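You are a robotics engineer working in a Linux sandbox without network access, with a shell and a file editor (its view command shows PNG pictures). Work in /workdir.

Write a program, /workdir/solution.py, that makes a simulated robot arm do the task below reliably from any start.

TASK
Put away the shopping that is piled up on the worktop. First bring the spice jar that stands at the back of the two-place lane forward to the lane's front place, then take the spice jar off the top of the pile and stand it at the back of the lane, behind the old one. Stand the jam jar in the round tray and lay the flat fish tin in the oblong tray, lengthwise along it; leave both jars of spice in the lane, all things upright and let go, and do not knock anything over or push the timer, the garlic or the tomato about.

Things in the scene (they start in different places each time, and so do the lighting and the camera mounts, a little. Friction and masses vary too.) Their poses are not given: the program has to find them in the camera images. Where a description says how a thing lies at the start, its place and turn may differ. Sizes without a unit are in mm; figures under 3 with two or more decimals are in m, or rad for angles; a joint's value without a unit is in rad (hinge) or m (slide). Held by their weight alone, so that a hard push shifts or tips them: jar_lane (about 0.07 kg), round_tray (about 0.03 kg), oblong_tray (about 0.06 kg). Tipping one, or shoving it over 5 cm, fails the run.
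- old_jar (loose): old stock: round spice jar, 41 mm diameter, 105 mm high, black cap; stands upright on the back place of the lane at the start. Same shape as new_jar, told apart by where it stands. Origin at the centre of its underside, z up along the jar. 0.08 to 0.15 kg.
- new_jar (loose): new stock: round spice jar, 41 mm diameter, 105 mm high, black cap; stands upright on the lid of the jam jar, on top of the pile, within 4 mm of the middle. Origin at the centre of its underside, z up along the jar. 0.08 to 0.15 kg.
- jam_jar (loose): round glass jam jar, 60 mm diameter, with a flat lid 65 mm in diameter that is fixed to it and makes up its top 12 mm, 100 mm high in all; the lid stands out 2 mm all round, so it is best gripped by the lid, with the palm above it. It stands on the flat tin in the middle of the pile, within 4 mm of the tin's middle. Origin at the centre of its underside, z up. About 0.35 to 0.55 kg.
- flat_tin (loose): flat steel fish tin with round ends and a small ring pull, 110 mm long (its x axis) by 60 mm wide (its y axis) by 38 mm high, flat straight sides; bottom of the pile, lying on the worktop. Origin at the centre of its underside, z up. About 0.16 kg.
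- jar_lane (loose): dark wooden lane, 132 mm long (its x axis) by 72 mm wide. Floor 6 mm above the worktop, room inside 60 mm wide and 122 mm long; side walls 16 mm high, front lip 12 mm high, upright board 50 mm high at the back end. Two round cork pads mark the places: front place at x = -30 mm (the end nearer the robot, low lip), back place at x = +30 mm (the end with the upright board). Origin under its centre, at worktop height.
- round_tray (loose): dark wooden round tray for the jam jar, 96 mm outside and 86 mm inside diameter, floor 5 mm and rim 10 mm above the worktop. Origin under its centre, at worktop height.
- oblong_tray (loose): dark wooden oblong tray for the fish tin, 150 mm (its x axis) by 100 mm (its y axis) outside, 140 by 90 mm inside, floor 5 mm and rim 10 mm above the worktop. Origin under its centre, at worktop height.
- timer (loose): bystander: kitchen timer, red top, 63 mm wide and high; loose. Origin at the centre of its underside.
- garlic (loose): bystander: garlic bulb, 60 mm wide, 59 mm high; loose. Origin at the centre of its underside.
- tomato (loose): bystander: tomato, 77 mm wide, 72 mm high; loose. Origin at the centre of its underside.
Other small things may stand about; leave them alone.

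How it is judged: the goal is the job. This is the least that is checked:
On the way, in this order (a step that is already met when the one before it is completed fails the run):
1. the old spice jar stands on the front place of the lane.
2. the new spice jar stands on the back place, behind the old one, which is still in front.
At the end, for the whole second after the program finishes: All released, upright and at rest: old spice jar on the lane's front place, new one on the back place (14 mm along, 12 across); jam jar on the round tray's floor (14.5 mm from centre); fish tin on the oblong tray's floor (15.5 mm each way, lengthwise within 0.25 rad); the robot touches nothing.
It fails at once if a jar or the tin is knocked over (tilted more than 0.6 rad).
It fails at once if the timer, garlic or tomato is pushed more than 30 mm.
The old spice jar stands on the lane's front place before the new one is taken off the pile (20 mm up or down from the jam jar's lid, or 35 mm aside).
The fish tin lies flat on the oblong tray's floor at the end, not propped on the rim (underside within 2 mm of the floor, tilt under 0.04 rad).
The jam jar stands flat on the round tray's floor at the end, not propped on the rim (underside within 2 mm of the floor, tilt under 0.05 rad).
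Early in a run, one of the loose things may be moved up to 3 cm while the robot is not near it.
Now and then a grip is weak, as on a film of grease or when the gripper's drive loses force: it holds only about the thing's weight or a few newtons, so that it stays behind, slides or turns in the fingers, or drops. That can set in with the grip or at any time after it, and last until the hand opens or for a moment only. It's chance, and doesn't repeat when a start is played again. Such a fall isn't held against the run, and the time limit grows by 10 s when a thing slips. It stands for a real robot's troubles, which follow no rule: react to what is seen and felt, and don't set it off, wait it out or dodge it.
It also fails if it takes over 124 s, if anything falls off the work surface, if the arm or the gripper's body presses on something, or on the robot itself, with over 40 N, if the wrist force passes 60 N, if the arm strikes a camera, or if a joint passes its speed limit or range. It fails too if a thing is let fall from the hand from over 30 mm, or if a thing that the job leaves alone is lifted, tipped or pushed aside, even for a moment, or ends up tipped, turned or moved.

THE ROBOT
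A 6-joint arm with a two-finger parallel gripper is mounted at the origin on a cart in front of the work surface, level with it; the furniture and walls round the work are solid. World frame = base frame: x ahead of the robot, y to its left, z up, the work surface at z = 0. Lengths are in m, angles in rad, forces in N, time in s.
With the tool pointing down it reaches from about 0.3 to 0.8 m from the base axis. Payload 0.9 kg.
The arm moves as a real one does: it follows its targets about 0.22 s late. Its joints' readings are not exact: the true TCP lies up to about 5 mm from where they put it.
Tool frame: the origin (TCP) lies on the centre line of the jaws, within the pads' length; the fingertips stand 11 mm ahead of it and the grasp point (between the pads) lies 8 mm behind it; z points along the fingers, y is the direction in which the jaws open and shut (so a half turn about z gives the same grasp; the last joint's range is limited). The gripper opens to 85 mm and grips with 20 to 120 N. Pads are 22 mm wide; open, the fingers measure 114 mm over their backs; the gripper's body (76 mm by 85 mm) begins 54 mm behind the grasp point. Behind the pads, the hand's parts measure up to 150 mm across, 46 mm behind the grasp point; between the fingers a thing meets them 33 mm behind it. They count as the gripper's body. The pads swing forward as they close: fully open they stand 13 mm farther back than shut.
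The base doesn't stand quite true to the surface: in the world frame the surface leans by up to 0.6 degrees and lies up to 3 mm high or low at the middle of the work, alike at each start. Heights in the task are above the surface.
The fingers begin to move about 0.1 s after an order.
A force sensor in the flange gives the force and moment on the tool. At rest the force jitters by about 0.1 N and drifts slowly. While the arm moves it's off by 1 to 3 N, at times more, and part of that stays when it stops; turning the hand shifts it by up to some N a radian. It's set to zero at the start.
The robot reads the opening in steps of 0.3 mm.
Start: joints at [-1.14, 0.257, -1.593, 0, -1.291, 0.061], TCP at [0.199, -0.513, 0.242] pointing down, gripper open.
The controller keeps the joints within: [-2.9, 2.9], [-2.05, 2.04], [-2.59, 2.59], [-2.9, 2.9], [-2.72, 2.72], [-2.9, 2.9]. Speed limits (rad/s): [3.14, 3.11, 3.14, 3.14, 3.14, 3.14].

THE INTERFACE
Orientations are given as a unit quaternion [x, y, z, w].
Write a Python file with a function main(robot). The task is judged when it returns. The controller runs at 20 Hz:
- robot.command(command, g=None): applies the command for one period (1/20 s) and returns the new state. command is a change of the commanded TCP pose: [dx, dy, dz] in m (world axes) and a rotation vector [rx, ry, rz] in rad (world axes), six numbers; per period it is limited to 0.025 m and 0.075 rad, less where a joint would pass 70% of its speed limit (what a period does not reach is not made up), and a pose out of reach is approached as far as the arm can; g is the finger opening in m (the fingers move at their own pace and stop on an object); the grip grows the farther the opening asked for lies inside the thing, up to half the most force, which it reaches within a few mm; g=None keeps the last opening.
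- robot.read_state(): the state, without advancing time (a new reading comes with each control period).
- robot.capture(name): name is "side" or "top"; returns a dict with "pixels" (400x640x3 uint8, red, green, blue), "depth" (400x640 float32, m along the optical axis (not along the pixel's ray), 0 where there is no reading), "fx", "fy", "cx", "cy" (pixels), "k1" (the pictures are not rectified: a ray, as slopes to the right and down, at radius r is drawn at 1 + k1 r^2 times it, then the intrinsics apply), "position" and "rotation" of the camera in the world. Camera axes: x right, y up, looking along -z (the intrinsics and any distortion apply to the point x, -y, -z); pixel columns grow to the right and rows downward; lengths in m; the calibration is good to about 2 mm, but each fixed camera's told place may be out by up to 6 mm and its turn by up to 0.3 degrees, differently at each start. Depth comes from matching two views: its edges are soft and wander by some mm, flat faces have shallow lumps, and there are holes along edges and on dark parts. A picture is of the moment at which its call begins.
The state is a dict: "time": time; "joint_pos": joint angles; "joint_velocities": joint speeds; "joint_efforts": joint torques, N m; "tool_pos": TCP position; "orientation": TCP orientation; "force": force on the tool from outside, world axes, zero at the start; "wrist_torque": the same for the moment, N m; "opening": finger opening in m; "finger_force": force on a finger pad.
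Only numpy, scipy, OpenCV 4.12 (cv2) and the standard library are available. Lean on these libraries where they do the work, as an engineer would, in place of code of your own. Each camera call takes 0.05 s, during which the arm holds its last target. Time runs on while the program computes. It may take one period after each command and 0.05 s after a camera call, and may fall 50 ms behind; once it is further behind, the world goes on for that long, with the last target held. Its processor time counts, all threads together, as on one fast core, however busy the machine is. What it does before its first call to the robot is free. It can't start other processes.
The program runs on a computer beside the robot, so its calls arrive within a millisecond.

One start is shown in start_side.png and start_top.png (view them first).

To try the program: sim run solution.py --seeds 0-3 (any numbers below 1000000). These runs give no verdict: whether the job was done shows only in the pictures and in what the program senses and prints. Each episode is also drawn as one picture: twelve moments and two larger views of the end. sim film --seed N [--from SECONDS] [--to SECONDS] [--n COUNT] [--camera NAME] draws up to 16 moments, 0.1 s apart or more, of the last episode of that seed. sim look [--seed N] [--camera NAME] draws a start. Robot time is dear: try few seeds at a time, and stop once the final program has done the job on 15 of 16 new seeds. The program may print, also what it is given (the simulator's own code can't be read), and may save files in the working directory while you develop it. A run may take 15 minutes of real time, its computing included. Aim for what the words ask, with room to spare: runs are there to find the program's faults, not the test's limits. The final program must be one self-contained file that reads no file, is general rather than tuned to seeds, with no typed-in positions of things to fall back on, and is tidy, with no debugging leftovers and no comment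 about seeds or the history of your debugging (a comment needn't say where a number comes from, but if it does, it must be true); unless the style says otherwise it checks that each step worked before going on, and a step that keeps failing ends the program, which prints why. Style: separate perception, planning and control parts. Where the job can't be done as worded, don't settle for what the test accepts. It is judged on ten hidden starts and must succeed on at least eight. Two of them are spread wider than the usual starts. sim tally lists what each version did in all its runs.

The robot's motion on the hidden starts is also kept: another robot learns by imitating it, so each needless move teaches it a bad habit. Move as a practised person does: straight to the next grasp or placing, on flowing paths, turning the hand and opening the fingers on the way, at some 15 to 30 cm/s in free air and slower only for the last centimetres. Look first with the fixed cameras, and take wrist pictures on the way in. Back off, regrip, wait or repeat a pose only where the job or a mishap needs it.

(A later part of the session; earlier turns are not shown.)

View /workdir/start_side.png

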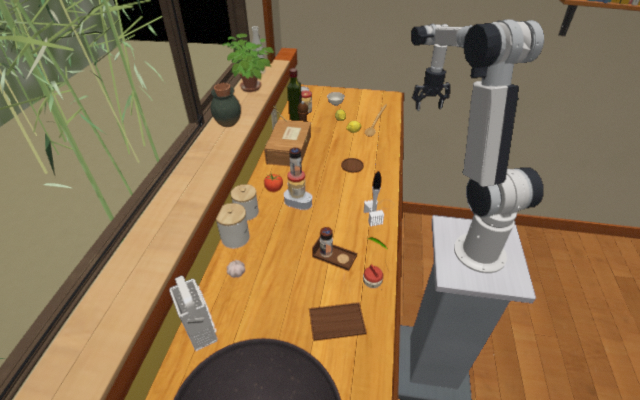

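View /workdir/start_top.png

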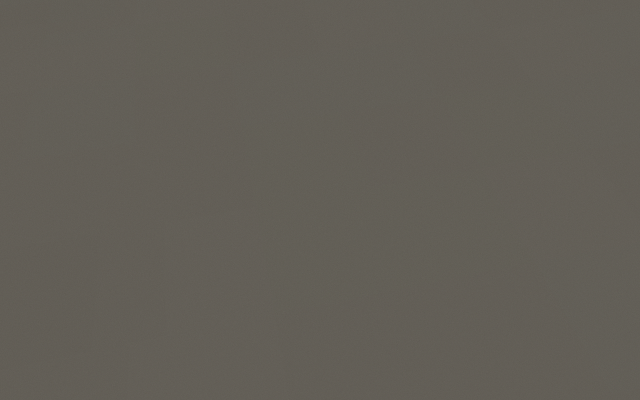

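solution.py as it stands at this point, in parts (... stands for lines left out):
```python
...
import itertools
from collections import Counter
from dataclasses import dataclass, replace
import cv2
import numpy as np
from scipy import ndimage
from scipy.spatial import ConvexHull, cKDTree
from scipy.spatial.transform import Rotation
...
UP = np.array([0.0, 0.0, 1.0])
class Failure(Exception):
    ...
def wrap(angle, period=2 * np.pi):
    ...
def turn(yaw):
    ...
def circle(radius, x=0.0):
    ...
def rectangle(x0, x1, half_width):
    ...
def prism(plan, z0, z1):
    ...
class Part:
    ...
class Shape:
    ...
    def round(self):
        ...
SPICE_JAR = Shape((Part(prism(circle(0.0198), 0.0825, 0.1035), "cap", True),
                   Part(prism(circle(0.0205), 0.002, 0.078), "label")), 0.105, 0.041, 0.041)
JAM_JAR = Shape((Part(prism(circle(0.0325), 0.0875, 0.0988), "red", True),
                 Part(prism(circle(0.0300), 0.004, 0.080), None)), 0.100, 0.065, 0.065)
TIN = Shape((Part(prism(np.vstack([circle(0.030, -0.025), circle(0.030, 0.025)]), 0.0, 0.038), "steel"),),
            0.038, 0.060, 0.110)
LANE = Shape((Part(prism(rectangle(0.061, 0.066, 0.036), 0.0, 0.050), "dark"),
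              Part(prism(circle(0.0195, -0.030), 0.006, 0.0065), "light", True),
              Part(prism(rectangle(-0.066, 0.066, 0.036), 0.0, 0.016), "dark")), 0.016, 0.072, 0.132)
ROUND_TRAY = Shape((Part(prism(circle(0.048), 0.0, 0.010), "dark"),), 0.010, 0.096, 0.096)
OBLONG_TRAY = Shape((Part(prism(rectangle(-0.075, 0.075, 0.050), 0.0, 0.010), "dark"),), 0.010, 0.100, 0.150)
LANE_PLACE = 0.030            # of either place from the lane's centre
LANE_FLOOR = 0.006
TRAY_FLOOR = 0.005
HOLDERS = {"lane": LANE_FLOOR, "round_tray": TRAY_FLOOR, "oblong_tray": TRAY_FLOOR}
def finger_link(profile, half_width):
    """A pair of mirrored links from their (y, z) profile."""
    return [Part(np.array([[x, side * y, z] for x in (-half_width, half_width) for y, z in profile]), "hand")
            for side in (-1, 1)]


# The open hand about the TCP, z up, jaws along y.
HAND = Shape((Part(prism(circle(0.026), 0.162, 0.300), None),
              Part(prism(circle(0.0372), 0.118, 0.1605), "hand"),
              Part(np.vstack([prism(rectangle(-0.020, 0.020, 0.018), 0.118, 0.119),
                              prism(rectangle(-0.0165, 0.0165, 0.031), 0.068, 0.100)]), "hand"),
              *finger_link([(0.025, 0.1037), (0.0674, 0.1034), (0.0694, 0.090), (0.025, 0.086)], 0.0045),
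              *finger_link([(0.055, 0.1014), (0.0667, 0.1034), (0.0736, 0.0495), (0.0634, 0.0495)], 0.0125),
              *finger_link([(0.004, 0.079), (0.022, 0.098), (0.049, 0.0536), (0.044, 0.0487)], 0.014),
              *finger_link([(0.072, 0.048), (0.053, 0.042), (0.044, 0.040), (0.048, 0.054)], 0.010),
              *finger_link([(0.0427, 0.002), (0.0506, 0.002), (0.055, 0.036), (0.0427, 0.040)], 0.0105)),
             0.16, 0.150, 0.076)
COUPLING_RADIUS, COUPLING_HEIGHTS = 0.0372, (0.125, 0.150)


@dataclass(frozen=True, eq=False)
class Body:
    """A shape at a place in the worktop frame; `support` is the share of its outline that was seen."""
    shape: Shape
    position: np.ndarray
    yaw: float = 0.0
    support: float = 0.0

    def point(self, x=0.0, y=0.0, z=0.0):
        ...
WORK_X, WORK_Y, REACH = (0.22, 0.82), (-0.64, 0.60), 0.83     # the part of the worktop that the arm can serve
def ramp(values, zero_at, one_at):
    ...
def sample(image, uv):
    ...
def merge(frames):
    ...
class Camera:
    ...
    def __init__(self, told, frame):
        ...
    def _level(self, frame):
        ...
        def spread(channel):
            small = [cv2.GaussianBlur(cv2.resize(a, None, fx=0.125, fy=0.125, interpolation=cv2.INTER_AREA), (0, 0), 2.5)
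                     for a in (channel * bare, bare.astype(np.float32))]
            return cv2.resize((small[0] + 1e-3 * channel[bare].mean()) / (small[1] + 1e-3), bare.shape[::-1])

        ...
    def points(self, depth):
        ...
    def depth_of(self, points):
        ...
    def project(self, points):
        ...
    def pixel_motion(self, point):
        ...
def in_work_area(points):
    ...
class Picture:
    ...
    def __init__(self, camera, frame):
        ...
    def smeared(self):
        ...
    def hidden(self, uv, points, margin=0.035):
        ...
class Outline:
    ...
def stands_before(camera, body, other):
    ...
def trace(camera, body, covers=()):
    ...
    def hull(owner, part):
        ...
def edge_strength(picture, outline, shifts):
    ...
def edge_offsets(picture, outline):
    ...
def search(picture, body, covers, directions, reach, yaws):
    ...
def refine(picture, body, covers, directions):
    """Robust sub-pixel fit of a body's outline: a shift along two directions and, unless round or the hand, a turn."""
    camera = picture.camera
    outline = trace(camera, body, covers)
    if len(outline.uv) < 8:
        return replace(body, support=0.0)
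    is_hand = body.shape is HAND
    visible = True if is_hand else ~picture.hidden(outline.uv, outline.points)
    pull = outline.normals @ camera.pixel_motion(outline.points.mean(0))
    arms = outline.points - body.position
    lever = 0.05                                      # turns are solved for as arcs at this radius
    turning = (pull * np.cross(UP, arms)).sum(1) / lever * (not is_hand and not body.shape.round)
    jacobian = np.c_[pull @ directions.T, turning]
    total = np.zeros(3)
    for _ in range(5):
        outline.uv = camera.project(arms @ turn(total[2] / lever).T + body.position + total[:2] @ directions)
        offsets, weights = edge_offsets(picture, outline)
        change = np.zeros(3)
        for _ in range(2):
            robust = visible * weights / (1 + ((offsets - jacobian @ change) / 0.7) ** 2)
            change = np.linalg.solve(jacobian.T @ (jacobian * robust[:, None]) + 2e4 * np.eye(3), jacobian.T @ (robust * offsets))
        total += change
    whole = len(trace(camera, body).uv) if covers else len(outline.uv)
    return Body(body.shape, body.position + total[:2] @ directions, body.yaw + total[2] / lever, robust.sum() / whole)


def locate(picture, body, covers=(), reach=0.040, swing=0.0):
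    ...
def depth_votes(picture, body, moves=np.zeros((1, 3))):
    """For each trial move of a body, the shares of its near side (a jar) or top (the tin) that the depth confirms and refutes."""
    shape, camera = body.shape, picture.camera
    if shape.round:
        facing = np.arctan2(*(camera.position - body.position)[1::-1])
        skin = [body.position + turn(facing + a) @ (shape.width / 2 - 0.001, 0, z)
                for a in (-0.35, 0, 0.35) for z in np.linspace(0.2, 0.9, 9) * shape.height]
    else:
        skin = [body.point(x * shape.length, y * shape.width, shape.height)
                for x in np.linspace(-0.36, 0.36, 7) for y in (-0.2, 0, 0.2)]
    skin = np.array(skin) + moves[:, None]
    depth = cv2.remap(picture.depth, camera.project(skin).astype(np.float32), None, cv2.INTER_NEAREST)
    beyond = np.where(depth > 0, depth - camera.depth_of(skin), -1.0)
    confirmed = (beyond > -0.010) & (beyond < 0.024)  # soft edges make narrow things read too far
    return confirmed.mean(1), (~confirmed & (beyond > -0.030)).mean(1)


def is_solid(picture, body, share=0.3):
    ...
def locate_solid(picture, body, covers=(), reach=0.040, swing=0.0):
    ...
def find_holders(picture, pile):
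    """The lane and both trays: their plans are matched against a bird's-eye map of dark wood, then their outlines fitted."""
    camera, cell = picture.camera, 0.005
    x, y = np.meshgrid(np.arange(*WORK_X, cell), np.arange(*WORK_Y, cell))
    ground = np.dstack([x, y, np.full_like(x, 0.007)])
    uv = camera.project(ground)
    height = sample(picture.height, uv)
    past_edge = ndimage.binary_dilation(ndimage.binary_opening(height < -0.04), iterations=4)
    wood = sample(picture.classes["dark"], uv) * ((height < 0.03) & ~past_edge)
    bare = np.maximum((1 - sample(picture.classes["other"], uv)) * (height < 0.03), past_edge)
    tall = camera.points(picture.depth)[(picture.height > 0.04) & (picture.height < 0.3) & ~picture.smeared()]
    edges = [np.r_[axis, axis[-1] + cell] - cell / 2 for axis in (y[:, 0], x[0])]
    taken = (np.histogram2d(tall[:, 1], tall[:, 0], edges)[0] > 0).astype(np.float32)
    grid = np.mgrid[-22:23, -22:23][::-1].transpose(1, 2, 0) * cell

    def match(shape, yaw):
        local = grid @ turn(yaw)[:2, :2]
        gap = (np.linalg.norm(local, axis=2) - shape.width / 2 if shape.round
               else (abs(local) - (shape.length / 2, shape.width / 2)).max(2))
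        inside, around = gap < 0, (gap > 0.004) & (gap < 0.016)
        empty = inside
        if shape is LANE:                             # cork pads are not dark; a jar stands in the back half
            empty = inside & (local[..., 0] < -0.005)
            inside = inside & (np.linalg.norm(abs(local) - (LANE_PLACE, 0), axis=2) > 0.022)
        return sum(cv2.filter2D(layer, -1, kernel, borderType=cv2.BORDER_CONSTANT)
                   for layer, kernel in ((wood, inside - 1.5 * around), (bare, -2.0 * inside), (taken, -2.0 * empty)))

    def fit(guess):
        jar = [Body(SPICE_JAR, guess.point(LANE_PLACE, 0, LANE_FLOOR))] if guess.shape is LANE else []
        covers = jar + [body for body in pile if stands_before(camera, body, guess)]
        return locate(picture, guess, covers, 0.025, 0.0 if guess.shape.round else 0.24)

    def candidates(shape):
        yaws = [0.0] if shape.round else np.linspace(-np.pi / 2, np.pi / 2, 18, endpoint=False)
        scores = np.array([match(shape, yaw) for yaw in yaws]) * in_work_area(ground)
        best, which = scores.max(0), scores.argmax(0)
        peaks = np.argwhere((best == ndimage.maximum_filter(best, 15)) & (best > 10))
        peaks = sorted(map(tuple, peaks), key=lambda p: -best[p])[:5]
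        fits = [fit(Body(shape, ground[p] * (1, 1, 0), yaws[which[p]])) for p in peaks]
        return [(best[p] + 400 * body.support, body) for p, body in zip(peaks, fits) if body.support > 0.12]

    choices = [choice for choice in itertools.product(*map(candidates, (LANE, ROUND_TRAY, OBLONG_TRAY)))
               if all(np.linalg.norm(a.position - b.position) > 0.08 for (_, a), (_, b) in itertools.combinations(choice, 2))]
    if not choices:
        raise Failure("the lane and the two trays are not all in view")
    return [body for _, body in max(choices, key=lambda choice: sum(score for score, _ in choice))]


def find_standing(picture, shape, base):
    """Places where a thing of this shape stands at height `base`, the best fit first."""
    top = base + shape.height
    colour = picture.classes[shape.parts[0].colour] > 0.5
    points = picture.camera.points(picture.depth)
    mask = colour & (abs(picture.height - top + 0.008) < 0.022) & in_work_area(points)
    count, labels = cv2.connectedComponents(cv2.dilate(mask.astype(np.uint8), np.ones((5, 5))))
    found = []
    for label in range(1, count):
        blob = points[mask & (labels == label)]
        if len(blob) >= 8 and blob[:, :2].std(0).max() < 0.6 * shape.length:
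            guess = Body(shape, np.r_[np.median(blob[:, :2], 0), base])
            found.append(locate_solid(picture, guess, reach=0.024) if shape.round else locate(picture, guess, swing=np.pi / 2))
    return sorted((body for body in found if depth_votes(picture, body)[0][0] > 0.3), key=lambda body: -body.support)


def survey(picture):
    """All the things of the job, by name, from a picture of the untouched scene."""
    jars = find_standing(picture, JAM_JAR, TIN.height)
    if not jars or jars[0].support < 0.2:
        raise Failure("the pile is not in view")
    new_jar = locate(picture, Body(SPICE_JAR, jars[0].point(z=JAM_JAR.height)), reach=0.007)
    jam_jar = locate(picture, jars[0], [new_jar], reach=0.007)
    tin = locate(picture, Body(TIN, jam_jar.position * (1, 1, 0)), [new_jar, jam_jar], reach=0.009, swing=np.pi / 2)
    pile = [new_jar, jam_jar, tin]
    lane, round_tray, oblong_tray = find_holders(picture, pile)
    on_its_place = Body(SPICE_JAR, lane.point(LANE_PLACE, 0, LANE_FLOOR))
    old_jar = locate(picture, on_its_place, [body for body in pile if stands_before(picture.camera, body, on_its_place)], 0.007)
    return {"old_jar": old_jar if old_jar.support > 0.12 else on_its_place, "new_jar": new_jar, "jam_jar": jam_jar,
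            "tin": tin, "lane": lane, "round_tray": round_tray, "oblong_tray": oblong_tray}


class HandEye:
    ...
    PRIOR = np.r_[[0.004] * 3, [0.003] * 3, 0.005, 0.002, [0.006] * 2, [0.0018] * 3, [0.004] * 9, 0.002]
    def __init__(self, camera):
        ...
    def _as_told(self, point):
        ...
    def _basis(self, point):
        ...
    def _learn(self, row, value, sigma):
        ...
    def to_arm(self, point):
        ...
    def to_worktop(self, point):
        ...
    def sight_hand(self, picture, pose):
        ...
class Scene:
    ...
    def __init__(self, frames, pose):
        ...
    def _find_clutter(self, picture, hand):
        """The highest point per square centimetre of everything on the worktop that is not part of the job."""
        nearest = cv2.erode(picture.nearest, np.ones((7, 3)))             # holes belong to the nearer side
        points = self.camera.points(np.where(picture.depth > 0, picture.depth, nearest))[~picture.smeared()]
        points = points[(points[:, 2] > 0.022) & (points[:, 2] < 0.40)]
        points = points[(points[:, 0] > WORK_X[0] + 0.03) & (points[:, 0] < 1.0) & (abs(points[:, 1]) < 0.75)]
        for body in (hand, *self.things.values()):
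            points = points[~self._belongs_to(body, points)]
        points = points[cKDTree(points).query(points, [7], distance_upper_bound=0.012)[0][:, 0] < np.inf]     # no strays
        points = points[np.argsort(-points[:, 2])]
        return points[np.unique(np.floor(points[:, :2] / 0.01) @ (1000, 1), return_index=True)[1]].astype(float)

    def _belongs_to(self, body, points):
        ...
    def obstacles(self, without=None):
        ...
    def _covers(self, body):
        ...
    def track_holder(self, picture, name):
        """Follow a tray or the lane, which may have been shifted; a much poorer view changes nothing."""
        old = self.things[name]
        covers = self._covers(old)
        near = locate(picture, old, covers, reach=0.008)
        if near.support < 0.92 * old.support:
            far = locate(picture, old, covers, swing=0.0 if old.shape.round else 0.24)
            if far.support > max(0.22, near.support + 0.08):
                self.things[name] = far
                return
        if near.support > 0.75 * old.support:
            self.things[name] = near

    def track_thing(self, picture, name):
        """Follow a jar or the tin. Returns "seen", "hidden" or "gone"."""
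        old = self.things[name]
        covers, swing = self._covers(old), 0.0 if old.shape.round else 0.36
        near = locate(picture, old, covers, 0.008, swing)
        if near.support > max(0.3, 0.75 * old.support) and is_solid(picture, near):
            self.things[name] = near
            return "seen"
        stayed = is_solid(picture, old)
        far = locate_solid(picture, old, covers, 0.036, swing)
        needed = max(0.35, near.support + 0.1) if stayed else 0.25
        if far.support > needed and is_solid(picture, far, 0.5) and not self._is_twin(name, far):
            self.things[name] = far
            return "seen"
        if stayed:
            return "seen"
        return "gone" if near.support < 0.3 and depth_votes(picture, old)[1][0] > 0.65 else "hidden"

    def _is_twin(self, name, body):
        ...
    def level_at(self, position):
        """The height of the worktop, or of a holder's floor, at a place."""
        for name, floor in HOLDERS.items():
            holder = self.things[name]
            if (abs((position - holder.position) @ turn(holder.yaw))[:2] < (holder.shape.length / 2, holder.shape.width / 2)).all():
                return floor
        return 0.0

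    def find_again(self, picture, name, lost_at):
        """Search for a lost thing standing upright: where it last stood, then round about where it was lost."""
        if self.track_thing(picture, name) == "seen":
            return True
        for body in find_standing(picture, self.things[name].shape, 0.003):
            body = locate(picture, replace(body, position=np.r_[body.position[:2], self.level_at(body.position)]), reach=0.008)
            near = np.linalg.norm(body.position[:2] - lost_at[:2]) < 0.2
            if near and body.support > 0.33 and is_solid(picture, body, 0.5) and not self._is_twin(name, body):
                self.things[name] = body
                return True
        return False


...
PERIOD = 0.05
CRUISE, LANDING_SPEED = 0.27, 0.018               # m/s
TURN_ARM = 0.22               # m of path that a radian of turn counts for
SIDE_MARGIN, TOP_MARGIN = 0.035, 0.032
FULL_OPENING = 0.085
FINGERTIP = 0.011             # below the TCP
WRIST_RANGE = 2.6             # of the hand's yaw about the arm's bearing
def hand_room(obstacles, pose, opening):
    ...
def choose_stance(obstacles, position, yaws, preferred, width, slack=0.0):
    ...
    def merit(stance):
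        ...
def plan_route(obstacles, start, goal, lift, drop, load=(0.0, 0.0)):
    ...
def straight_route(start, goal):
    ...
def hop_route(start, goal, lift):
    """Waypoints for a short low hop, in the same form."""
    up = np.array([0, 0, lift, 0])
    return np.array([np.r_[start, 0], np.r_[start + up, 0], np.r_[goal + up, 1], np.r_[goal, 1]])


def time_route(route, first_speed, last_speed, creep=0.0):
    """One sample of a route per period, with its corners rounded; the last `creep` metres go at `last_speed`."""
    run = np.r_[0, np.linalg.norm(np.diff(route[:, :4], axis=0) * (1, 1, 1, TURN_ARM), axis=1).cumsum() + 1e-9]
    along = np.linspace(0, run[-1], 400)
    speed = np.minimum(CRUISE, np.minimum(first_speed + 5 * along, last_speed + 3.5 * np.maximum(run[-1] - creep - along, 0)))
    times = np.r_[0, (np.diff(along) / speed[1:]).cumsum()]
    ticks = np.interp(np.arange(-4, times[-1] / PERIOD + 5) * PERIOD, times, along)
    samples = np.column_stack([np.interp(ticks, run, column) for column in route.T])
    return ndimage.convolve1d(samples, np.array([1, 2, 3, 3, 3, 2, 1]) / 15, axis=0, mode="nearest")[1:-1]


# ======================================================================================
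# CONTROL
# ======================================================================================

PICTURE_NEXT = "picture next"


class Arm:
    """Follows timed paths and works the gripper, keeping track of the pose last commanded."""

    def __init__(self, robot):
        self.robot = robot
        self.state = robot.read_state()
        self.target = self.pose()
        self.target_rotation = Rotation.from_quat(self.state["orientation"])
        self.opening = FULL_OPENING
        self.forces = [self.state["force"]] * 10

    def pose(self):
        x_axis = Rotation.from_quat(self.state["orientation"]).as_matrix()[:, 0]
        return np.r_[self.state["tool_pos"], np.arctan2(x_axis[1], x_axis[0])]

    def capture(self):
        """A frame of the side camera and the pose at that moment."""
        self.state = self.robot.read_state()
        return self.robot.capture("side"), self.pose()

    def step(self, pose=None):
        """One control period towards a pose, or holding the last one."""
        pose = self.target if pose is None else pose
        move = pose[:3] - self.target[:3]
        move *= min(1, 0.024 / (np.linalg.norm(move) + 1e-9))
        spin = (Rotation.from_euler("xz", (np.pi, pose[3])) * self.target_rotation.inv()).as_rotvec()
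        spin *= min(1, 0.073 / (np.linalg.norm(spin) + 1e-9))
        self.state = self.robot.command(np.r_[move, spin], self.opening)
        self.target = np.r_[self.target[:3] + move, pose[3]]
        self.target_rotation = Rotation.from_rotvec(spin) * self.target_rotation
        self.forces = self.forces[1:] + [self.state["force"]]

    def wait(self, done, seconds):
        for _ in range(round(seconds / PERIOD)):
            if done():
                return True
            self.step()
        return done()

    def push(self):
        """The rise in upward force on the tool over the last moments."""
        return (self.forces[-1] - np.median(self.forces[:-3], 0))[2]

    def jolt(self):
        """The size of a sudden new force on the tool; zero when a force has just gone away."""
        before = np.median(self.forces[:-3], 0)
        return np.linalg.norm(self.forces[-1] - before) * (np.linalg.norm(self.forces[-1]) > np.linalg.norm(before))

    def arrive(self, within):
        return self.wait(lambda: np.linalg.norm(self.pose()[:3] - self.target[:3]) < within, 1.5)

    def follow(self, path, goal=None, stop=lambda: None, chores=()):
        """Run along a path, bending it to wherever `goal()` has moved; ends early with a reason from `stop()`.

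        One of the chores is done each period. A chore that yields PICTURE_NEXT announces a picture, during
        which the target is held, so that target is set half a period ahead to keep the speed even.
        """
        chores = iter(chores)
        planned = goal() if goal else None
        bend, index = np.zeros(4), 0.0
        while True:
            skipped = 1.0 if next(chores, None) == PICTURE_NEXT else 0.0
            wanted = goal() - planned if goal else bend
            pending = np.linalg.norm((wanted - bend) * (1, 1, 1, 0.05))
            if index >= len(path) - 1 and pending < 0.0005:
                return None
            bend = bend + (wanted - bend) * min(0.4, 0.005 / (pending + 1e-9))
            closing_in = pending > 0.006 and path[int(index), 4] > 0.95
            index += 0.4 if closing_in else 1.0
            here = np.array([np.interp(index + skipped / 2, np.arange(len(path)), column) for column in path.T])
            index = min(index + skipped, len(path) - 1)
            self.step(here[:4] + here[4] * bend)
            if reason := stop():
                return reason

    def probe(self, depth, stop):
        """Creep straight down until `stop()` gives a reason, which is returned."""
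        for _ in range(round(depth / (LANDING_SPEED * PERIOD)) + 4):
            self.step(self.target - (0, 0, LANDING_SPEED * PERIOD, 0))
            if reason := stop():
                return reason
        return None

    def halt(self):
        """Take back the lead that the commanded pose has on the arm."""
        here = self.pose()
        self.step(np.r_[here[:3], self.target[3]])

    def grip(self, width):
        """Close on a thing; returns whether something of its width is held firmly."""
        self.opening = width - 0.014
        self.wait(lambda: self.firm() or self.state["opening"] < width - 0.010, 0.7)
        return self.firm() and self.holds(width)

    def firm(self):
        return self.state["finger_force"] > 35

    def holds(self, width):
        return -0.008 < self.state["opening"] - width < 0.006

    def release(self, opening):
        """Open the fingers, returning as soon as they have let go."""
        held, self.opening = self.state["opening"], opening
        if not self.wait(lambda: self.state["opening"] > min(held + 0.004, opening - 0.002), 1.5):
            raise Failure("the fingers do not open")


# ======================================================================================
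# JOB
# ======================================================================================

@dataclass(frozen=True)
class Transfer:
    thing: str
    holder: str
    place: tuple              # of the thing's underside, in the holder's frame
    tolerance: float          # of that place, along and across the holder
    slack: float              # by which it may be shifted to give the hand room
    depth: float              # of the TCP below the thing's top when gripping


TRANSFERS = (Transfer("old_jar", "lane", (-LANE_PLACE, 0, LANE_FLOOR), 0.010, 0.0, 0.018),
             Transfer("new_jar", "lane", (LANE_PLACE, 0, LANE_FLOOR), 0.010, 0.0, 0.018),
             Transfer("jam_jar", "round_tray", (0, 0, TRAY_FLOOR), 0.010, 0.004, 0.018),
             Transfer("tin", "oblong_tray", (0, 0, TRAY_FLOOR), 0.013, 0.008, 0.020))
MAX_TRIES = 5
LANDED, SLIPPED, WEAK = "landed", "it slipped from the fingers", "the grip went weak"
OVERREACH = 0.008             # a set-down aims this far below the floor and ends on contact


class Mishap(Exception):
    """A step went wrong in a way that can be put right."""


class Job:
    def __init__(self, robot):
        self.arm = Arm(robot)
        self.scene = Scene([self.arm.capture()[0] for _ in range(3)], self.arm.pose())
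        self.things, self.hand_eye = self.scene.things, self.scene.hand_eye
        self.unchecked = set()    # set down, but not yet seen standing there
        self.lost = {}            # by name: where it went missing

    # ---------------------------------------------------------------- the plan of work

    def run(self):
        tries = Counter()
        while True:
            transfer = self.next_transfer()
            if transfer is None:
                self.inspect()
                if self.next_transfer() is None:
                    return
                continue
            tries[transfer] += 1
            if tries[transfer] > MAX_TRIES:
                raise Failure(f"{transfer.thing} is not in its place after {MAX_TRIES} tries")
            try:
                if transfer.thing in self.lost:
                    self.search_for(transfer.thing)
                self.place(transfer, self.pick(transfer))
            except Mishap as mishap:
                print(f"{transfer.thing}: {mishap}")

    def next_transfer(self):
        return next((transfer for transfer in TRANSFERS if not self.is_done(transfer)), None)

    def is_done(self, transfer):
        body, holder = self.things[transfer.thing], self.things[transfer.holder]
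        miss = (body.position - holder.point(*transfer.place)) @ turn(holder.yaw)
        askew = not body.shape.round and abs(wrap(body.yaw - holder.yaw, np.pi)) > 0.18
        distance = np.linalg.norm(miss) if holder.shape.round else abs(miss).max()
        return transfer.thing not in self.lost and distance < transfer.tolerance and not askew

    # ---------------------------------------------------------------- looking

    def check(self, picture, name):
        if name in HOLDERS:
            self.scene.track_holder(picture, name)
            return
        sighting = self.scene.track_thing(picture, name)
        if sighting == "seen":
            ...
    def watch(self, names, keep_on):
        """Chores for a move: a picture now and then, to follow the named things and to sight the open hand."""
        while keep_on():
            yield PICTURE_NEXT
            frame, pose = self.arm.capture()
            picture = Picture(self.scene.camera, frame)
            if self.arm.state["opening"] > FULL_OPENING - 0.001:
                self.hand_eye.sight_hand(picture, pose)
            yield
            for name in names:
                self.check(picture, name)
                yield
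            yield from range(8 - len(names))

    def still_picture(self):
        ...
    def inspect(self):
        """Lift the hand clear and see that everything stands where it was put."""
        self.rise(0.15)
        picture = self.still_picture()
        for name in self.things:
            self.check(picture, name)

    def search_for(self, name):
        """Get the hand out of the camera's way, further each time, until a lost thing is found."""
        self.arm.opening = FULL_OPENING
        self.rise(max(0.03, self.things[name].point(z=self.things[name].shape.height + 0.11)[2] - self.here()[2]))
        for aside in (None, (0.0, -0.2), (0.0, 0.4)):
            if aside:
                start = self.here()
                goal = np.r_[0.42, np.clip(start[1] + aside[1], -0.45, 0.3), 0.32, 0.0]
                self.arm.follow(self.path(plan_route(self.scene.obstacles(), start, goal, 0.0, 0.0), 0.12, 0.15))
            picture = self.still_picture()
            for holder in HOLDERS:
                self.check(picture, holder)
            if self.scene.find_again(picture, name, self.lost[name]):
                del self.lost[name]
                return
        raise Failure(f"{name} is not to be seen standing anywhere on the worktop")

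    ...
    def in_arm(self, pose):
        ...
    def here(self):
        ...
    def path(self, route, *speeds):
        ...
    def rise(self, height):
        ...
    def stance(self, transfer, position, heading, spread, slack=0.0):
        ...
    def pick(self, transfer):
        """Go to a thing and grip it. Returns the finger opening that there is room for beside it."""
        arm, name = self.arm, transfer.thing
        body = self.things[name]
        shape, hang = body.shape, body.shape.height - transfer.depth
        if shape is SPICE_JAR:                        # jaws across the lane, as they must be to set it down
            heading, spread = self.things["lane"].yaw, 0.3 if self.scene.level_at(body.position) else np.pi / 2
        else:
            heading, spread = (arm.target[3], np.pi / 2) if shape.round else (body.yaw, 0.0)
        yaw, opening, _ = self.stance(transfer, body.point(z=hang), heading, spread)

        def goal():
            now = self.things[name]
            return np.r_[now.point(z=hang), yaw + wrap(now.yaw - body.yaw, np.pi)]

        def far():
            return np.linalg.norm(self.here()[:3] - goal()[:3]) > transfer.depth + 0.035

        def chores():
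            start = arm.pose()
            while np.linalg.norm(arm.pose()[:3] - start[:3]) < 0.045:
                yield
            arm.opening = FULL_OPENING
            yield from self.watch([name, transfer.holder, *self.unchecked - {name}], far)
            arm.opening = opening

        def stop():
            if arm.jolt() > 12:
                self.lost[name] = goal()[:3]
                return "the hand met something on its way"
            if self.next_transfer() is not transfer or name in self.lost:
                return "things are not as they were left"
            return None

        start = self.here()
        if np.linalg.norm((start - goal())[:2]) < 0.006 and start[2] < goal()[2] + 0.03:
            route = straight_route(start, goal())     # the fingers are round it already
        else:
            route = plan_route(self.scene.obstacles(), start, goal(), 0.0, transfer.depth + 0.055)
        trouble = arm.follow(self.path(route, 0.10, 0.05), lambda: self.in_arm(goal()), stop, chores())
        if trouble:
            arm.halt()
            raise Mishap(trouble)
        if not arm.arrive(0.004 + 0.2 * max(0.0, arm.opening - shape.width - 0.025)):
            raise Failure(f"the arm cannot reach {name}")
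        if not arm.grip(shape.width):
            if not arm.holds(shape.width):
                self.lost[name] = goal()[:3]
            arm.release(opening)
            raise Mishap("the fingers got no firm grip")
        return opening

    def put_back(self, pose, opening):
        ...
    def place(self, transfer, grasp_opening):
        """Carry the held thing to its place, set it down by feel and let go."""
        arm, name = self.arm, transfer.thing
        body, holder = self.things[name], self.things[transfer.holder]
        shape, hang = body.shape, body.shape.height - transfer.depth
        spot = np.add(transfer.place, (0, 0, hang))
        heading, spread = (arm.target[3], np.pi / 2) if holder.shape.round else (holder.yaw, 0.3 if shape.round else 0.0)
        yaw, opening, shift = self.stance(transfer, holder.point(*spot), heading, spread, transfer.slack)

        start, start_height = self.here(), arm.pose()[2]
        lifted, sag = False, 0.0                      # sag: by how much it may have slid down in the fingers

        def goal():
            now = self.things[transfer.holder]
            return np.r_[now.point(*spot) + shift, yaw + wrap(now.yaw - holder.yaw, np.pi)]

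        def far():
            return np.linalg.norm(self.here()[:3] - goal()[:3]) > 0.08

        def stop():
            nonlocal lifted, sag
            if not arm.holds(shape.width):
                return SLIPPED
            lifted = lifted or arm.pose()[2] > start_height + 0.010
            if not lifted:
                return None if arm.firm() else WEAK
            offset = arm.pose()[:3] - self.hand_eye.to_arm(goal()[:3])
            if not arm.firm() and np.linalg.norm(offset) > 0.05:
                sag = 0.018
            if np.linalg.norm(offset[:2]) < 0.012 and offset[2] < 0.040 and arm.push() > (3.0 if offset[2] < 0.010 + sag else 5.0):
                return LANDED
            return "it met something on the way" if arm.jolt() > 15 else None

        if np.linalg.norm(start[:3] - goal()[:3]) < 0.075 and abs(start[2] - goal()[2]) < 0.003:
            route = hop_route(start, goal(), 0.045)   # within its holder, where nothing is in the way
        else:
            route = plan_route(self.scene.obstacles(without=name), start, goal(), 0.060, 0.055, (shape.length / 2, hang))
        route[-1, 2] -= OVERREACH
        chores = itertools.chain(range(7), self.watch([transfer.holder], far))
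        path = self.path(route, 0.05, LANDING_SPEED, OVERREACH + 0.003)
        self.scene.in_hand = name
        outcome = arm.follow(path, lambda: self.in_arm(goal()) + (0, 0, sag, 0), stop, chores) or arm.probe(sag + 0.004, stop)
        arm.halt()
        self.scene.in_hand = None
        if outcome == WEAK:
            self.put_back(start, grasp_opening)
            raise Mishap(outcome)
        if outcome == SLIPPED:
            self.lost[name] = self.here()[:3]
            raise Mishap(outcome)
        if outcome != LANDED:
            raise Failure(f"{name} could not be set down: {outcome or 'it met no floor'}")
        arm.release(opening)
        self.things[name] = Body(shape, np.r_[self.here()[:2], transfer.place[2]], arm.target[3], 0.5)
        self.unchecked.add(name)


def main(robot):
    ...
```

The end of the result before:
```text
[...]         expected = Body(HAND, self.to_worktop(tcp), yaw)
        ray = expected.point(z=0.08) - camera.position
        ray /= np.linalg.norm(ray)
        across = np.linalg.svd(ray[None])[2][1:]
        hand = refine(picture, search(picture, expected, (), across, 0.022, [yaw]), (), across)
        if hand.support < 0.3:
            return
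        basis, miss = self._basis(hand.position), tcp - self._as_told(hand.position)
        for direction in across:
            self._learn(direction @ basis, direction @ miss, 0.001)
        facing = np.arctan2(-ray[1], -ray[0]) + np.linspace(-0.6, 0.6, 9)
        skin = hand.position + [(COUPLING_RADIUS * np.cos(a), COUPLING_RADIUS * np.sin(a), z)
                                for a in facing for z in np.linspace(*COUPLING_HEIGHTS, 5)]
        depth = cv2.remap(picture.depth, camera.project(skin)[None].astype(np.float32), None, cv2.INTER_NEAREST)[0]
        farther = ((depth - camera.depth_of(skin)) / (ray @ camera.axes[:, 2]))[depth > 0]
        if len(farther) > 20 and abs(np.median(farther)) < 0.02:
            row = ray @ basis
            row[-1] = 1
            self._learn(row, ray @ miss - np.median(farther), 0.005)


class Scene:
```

```bash
cd /workdir; python3 - <<'E'
s=open('solution.py').read()
def rep(a,b):
    global s
    assert s.count(a)==1,(s.count(a),a)
    s=s.replace(a,b)
rep('''        if near.support > 0.75 * old.support:
            self.things[name] = near
''','''        if near.support > 0.75 * old.support:
            self.things[name] = replace(near, support=max(near.support, 0.93 * old.support))
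''')
rep('''        covers, swing = self._covers(old), 0.0 if old.shape.round else 0.36
''','''        covers = self._covers(old)
        swing = 0.0 if old.shape.round else 0.36 if old.support > 0.35 else np.pi / 2
''')
rep('''is_solid(picture, near):
            self.things[name] = near
''','''is_solid(picture, near):
            self.things[name] = replace(near, support=max(near.support, 0.93 * old.support))
''')
rep('''        stayed = is_solid(picture, old)
''','''        refuted = depth_votes(picture, old)[1][0]
        stayed = is_solid(picture, old) or (near.support > max(0.12, 0.8 * old.support) and refuted < 0.3)
''')
rep("near.support < 0.3 and depth_votes(picture, old)[1][0] > 0.65","near.support < 0.3 and refuted > 0.65")
a=s.index("    def run(self):");b=s.index("    # ---------------------------------------------------------------- looking")
s=s[:a]+'''    def run(self):
        tries = Counter()
        while transfer := self.next_transfer() or self.inspect():
            if transfer.thing in self.lost:
                self.search_for(transfer.thing)
                continue
            tries[transfer] += 1
            if tries[transfer] > MAX_TRIES:
                raise Failure(f"{transfer.thing} is not in its place after {MAX_TRIES} tries")
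            try:
                self.place(transfer, self.pick(transfer))
            except Mishap as mishap:
                print(f"{transfer.thing}: {mishap}")
        print("Put away:", ", ".join(
            f"{transfer.thing} (out of sight, set down by feel)" if transfer.thing in self.unchecked
            else f"{transfer.thing} ({1000 * self.miss(transfer):.0f} mm off centre)" for transfer in TRANSFERS))

    def next_transfer(self):
        return next((transfer for transfer in TRANSFERS if not self.is_done(transfer)), None)

    def miss(self, transfer):
        """How far a thing is from its place: radially in the round tray, else the worse of along and across."""
        holder = self.things[transfer.holder]
        miss = (self.things[transfer.thing].position - holder.point(*transfer.place)) @ turn(holder.yaw)
        return np.linalg.norm(miss) if holder.shape.round else abs(miss).max()

    def is_done(self, transfer):
        body, holder = self.things[transfer.thing], self.things[transfer.holder]
        askew = not body.shape.round and abs(wrap(body.yaw - holder.yaw, np.pi)) > 0.18
        return transfer.thing not in self.lost and self.miss(transfer) < transfer.tolerance and not askew

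'''+s[b:]
rep('''"""Lift the hand clear and see that everything stands where it was put."""''','''"""Lift the hand clear and look everything over. Returns a transfer that has to be redone, if any."""''')
rep('''        for name in self.things:
            self.check(picture, name)
''','''        for name in self.things:
            self.check(picture, name)
        return self.next_transfer()
''')
rep('''            for name in names:
                self.check(picture, name)
                yield
            yield from range(8 - len(names))
''','''            for name in names:
                self.check(picture, name)
                yield
            yield from itertools.takewhile(lambda _: keep_on(), range(8 - len(names)))
''')
rep('''            yield from self.watch([name, transfer.holder, *self.unchecked - {name}], far)
''','''            yield from self.watch(list(dict.fromkeys(watched)), far)
''')
rep('''        yaw, opening, _ = self.stance(transfer, body.point(z=hang), heading, spread)
''','''        yaw, opening, _ = self.stance(transfer, body.point(z=hang), heading, spread)
        watched = [name, transfer.holder]
        for earlier in TRANSFERS:
            if earlier.thing in self.unchecked:
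                watched += [earlier.holder, earlier.thing]
''')
rep('''        for aside in (None, (0.0, -0.2), (0.0, 0.4)):
            if aside:
                start = self.here()
                goal = np.r_[0.42, np.clip(start[1] + aside[1], -0.45, 0.3), 0.32, 0.0]
''','''        for aside in (0.0, -0.2, 0.4):
            if aside:
                start = self.here()
                goal = np.r_[LOOKOUT_X, np.clip(start[1] + aside, -0.45, 0.3), LOOKOUT_Z, 0.0]
''')
rep("        self.rise(max(0.03, self.things[name].point(z=self.things[name].shape.height + 0.11)[2] - self.here()[2]))\n","        top = self.things[name].position[2] + self.things[name].shape.height\n        self.rise(max(0.03, top + 0.11 - self.here()[2]))\n")
rep("ends on contact\n","ends on contact\nLOOKOUT_X, LOOKOUT_Z = 0.42, 0.32                 # the line along which the hand steps out of the camera's way\n")
rep('''        if outcome != LANDED:
            raise Failure(f"{name} could not be set down: {outcome or 'it met no floor'}")
''','''        if outcome not in (LANDED, None):             # None: a weak grip slid down the standing thing unfelt
            raise Failure(f"{name} could not be set down: {outcome}")
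''')
rep('''            if np.linalg.norm(offset[:2]) < 0.012 and offset[2] < 0.040 and arm.push() > (3.0 if offset[2] < 0.010 + sag else 5.0):
''','''            over_place = np.linalg.norm(offset[:2]) < 0.012 and offset[2] < 0.040
            if over_place and arm.push() > (3.0 if offset[2] < 0.010 + sag else 5.0):
''')
rep('''        outcome = arm.follow(path, lambda: self.in_arm(goal()) + (0, 0, sag, 0), stop, chores) or arm.probe(sag + 0.004, stop)
''','''        outcome = arm.follow(path, lambda: self.in_arm(goal()) + (0, 0, sag, 0), stop, chores)
        outcome = outcome or arm.probe(sag, stop)
''')
rep('''        for _ in range(round(depth / (LANDING_SPEED * PERIOD)) + 4):''','''        for _ in range(round(depth / (LANDING_SPEED * PERIOD)) + 3):''')
rep('''change = np.linalg.solve(jacobian.T @ (jacobian * robust[:, None]) + 2e4 * np.eye(3), jacobian.T @ (robust * offsets))''','''damped = jacobian.T @ (jacobian * robust[:, None]) + 2e4 * np.eye(3)
            change = np.linalg.solve(damped, jacobian.T @ (robust * offsets))''')
rep('"""For each trial move of a body, the shares of its near side (a jar) or top (the tin) that the depth confirms and refutes."""','"""For each trial move, the shares of a jar\'s near side, or the tin\'s top, that the depth confirms and refutes."""')
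rep('"""The lane and both trays: their plans are matched against a bird\'s-eye map of dark wood, then their outlines fitted."""','"""The lane and both trays: plans matched against a bird\'s-eye map of dark wood, then outlines fitted."""')
rep('''            found.append(locate_solid(picture, guess, reach=0.024) if shape.round else locate(picture, guess, swing=np.pi / 2))''','''            found.append(locate_solid(picture, guess, reach=0.024) if shape.round
                         else locate(picture, guess, swing=np.pi / 2))''')
rep('''    old_jar = locate(picture, on_its_place, [body for body in pile if stands_before(picture.camera, body, on_its_place)], 0.007)''','''    covers = [body for body in pile if stands_before(picture.camera, body, on_its_place)]
    old_jar = locate(picture, on_its_place, covers, reach=0.007)''')
rep('''        points = points[cKDTree(points).query(points, [7], distance_upper_bound=0.012)[0][:, 0] < np.inf]     # no strays''','''        points = points[cKDTree(points).query_ball_point(points, 0.012, return_length=True) >= 7]     # no strays''')
rep('''            if (abs((position - holder.position) @ turn(holder.yaw))[:2] < (holder.shape.length / 2, holder.shape.width / 2)).all():''','''            along, across, _ = abs((position - holder.position) @ turn(holder.yaw))
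            if along < holder.shape.length / 2 and across < holder.shape.width / 2:''')
rep('''            body = locate(picture, replace(body, position=np.r_[body.position[:2], self.level_at(body.position)]), reach=0.008)''','''            position = np.r_[body.position[:2], self.level_at(body.position)]
            body = locate(picture, replace(body, position=position), reach=0.008)''')
rep('''    speed = np.minimum(CRUISE, np.minimum(first_speed + 5 * along, last_speed + 3.5 * np.maximum(run[-1] - creep - along, 0)))''','''    to_creep = np.maximum(run[-1] - creep - along, 0)
    speed = np.minimum(CRUISE, np.minimum(first_speed + 5 * along, last_speed + 3.5 * to_creep))''')
rep('''            small = [cv2.GaussianBlur(cv2.resize(a, None, fx=0.125, fy=0.125, interpolation=cv2.INTER_AREA), (0, 0), 2.5)
                     for a in (channel * bare, bare.astype(np.float32))]
''','''            small = [cv2.resize(image, None, fx=0.125, fy=0.125, interpolation=cv2.INTER_AREA)
                     for image in (channel * bare, bare.astype(np.float32))]
            small = [cv2.GaussianBlur(image, (0, 0), 2.5) for image in small]
''')
rep('''"""Waypoints for a short low hop, in the same form."""''','''"""Waypoints for a short low hop, in the form of `plan_route`."""''')
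rep("`support` is the share of its outline that was seen.","`support` is the share of its outline that fitted.")
open('solution.py','w').write(s)
E
awk 'length>122' solution.py; rm -f d/run_*_c1.pkl; sim run solution.py --seeds 100-107
```

```text
               if all(np.linalg.norm(a.position - b.position) > 0.08 for (_, a), (_, b) in itertools.combinations(choice, 2))]
seed 100: ran (29.25 s, 0.55 s of it while the program computed)
  peaks (forces smoothed over 0.04 s; joint_speed as a share of its limit): {'wrist_N': 21.98, 'joint_speed': 0.27}
  printed:
    tin: the grip went weak
    Put away: old_jar (3 mm off centre), new_jar (4 mm off centre), jam_jar (0 mm off centre), tin (2 mm off centre)
seed 101: ran (32.97 s, 0.37 s of it while the program computed)
  peaks (forces smoothed over 0.04 s; joint_speed as a share of its limit): {'wrist_N': 39.54, 'joint_speed': 0.22}
  printed:
    Put away: old_jar (2 mm off centre), new_jar (3 mm off centre), jam_jar (4 mm off centre), tin (1 mm off centre)
seed 102: ran (28.24 s, 0.59 s of it while the program computed)
  peaks (forces smoothed over 0.04 s; joint_speed as a share of its limit): {'wrist_N': 24.33, 'joint_speed': 0.37}
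  printed:
    Put away: old_jar (1 mm off centre), new_jar (2 mm off centre), jam_jar (3 mm off centre), tin (3 mm off centre)
seed 103: ran (34.28 s, 0.38 s of it while the program computed)
  peaks (forces smoothed over 0.04 s; joint_speed as a share of its limit): {'wrist_N': 23.77, 'joint_speed': 0.28}
  printed:
    Put away: old_jar (1 mm off centre), new_jar (1 mm off centre), jam_jar (1 mm off centre), tin (0 mm off centre)
seed 104: ran (32.22 s, 0.72 s of it while the program computed)
  peaks (forces smoothed over 0.04 s; joint_speed as a share of its limit): {'wrist_N': 21.91, 'joint_speed': 0.2}
  printed:
    Put away: old_jar (1 mm off centre), new_jar (2 mm off centre), jam_jar (1 mm off centre), tin (1 mm off centre)
seed 105: ran (28.5 s, 0.25 s of it while the program computed)
  peaks (forces smoothed over 0.04 s; joint_speed as a share of its limit): {'wrist_N': 22.49, 'joint_speed': 0.39}
  printed:
    Put away: old_jar (1 mm off centre), new_jar (2 mm off centre), jam_jar (1 mm off centre), tin (2 mm off centre)
seed 106: ran (31.03 s, 0.48 s of it while the program computed)
  peaks (forces smoothed over 0.04 s; joint_speed as a share of its limit): {'wrist_N': 23.09, 'joint_speed': 0.23}
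  printed:
    Put away: old_jar (0 mm off centre), new_jar (0 mm off centre), jam_jar (5 mm off centre), tin (2 mm off centre)
seed 107: ran (29.23 s, 0.38 s of it while the program computed)
  peaks (forces smoothed over 0.04 s; joint_speed as a share of its limit): {'wrist_N': 20.62, 'joint_speed': 0.26}
  printed:
    new_jar: the grip went weak
    Put away: old_jar (2 mm off centre), new_jar (2 mm off centre), jam_jar (1 mm off centre), tin (2 mm off centre)
seed 100 drawn, picture: /workdir/pics/film_54_100.png
seed 101 drawn, picture: /workdir/pics/film_54_101.png
seed 102 drawn, picture: /workdir/pics/film_54_102.png
seed 103 drawn, picture: /workdir/pics/film_54_103.png
seed 104 drawn, picture: /workdir/pics/film_54_104.png
seed 105 drawn, picture: /workdir/pics/film_54_105.png
seed 106 drawn, picture: /workdir/pics/film_54_106.png
seed 107 drawn, picture: /workdir/pics/film_54_107.png
8 run
```

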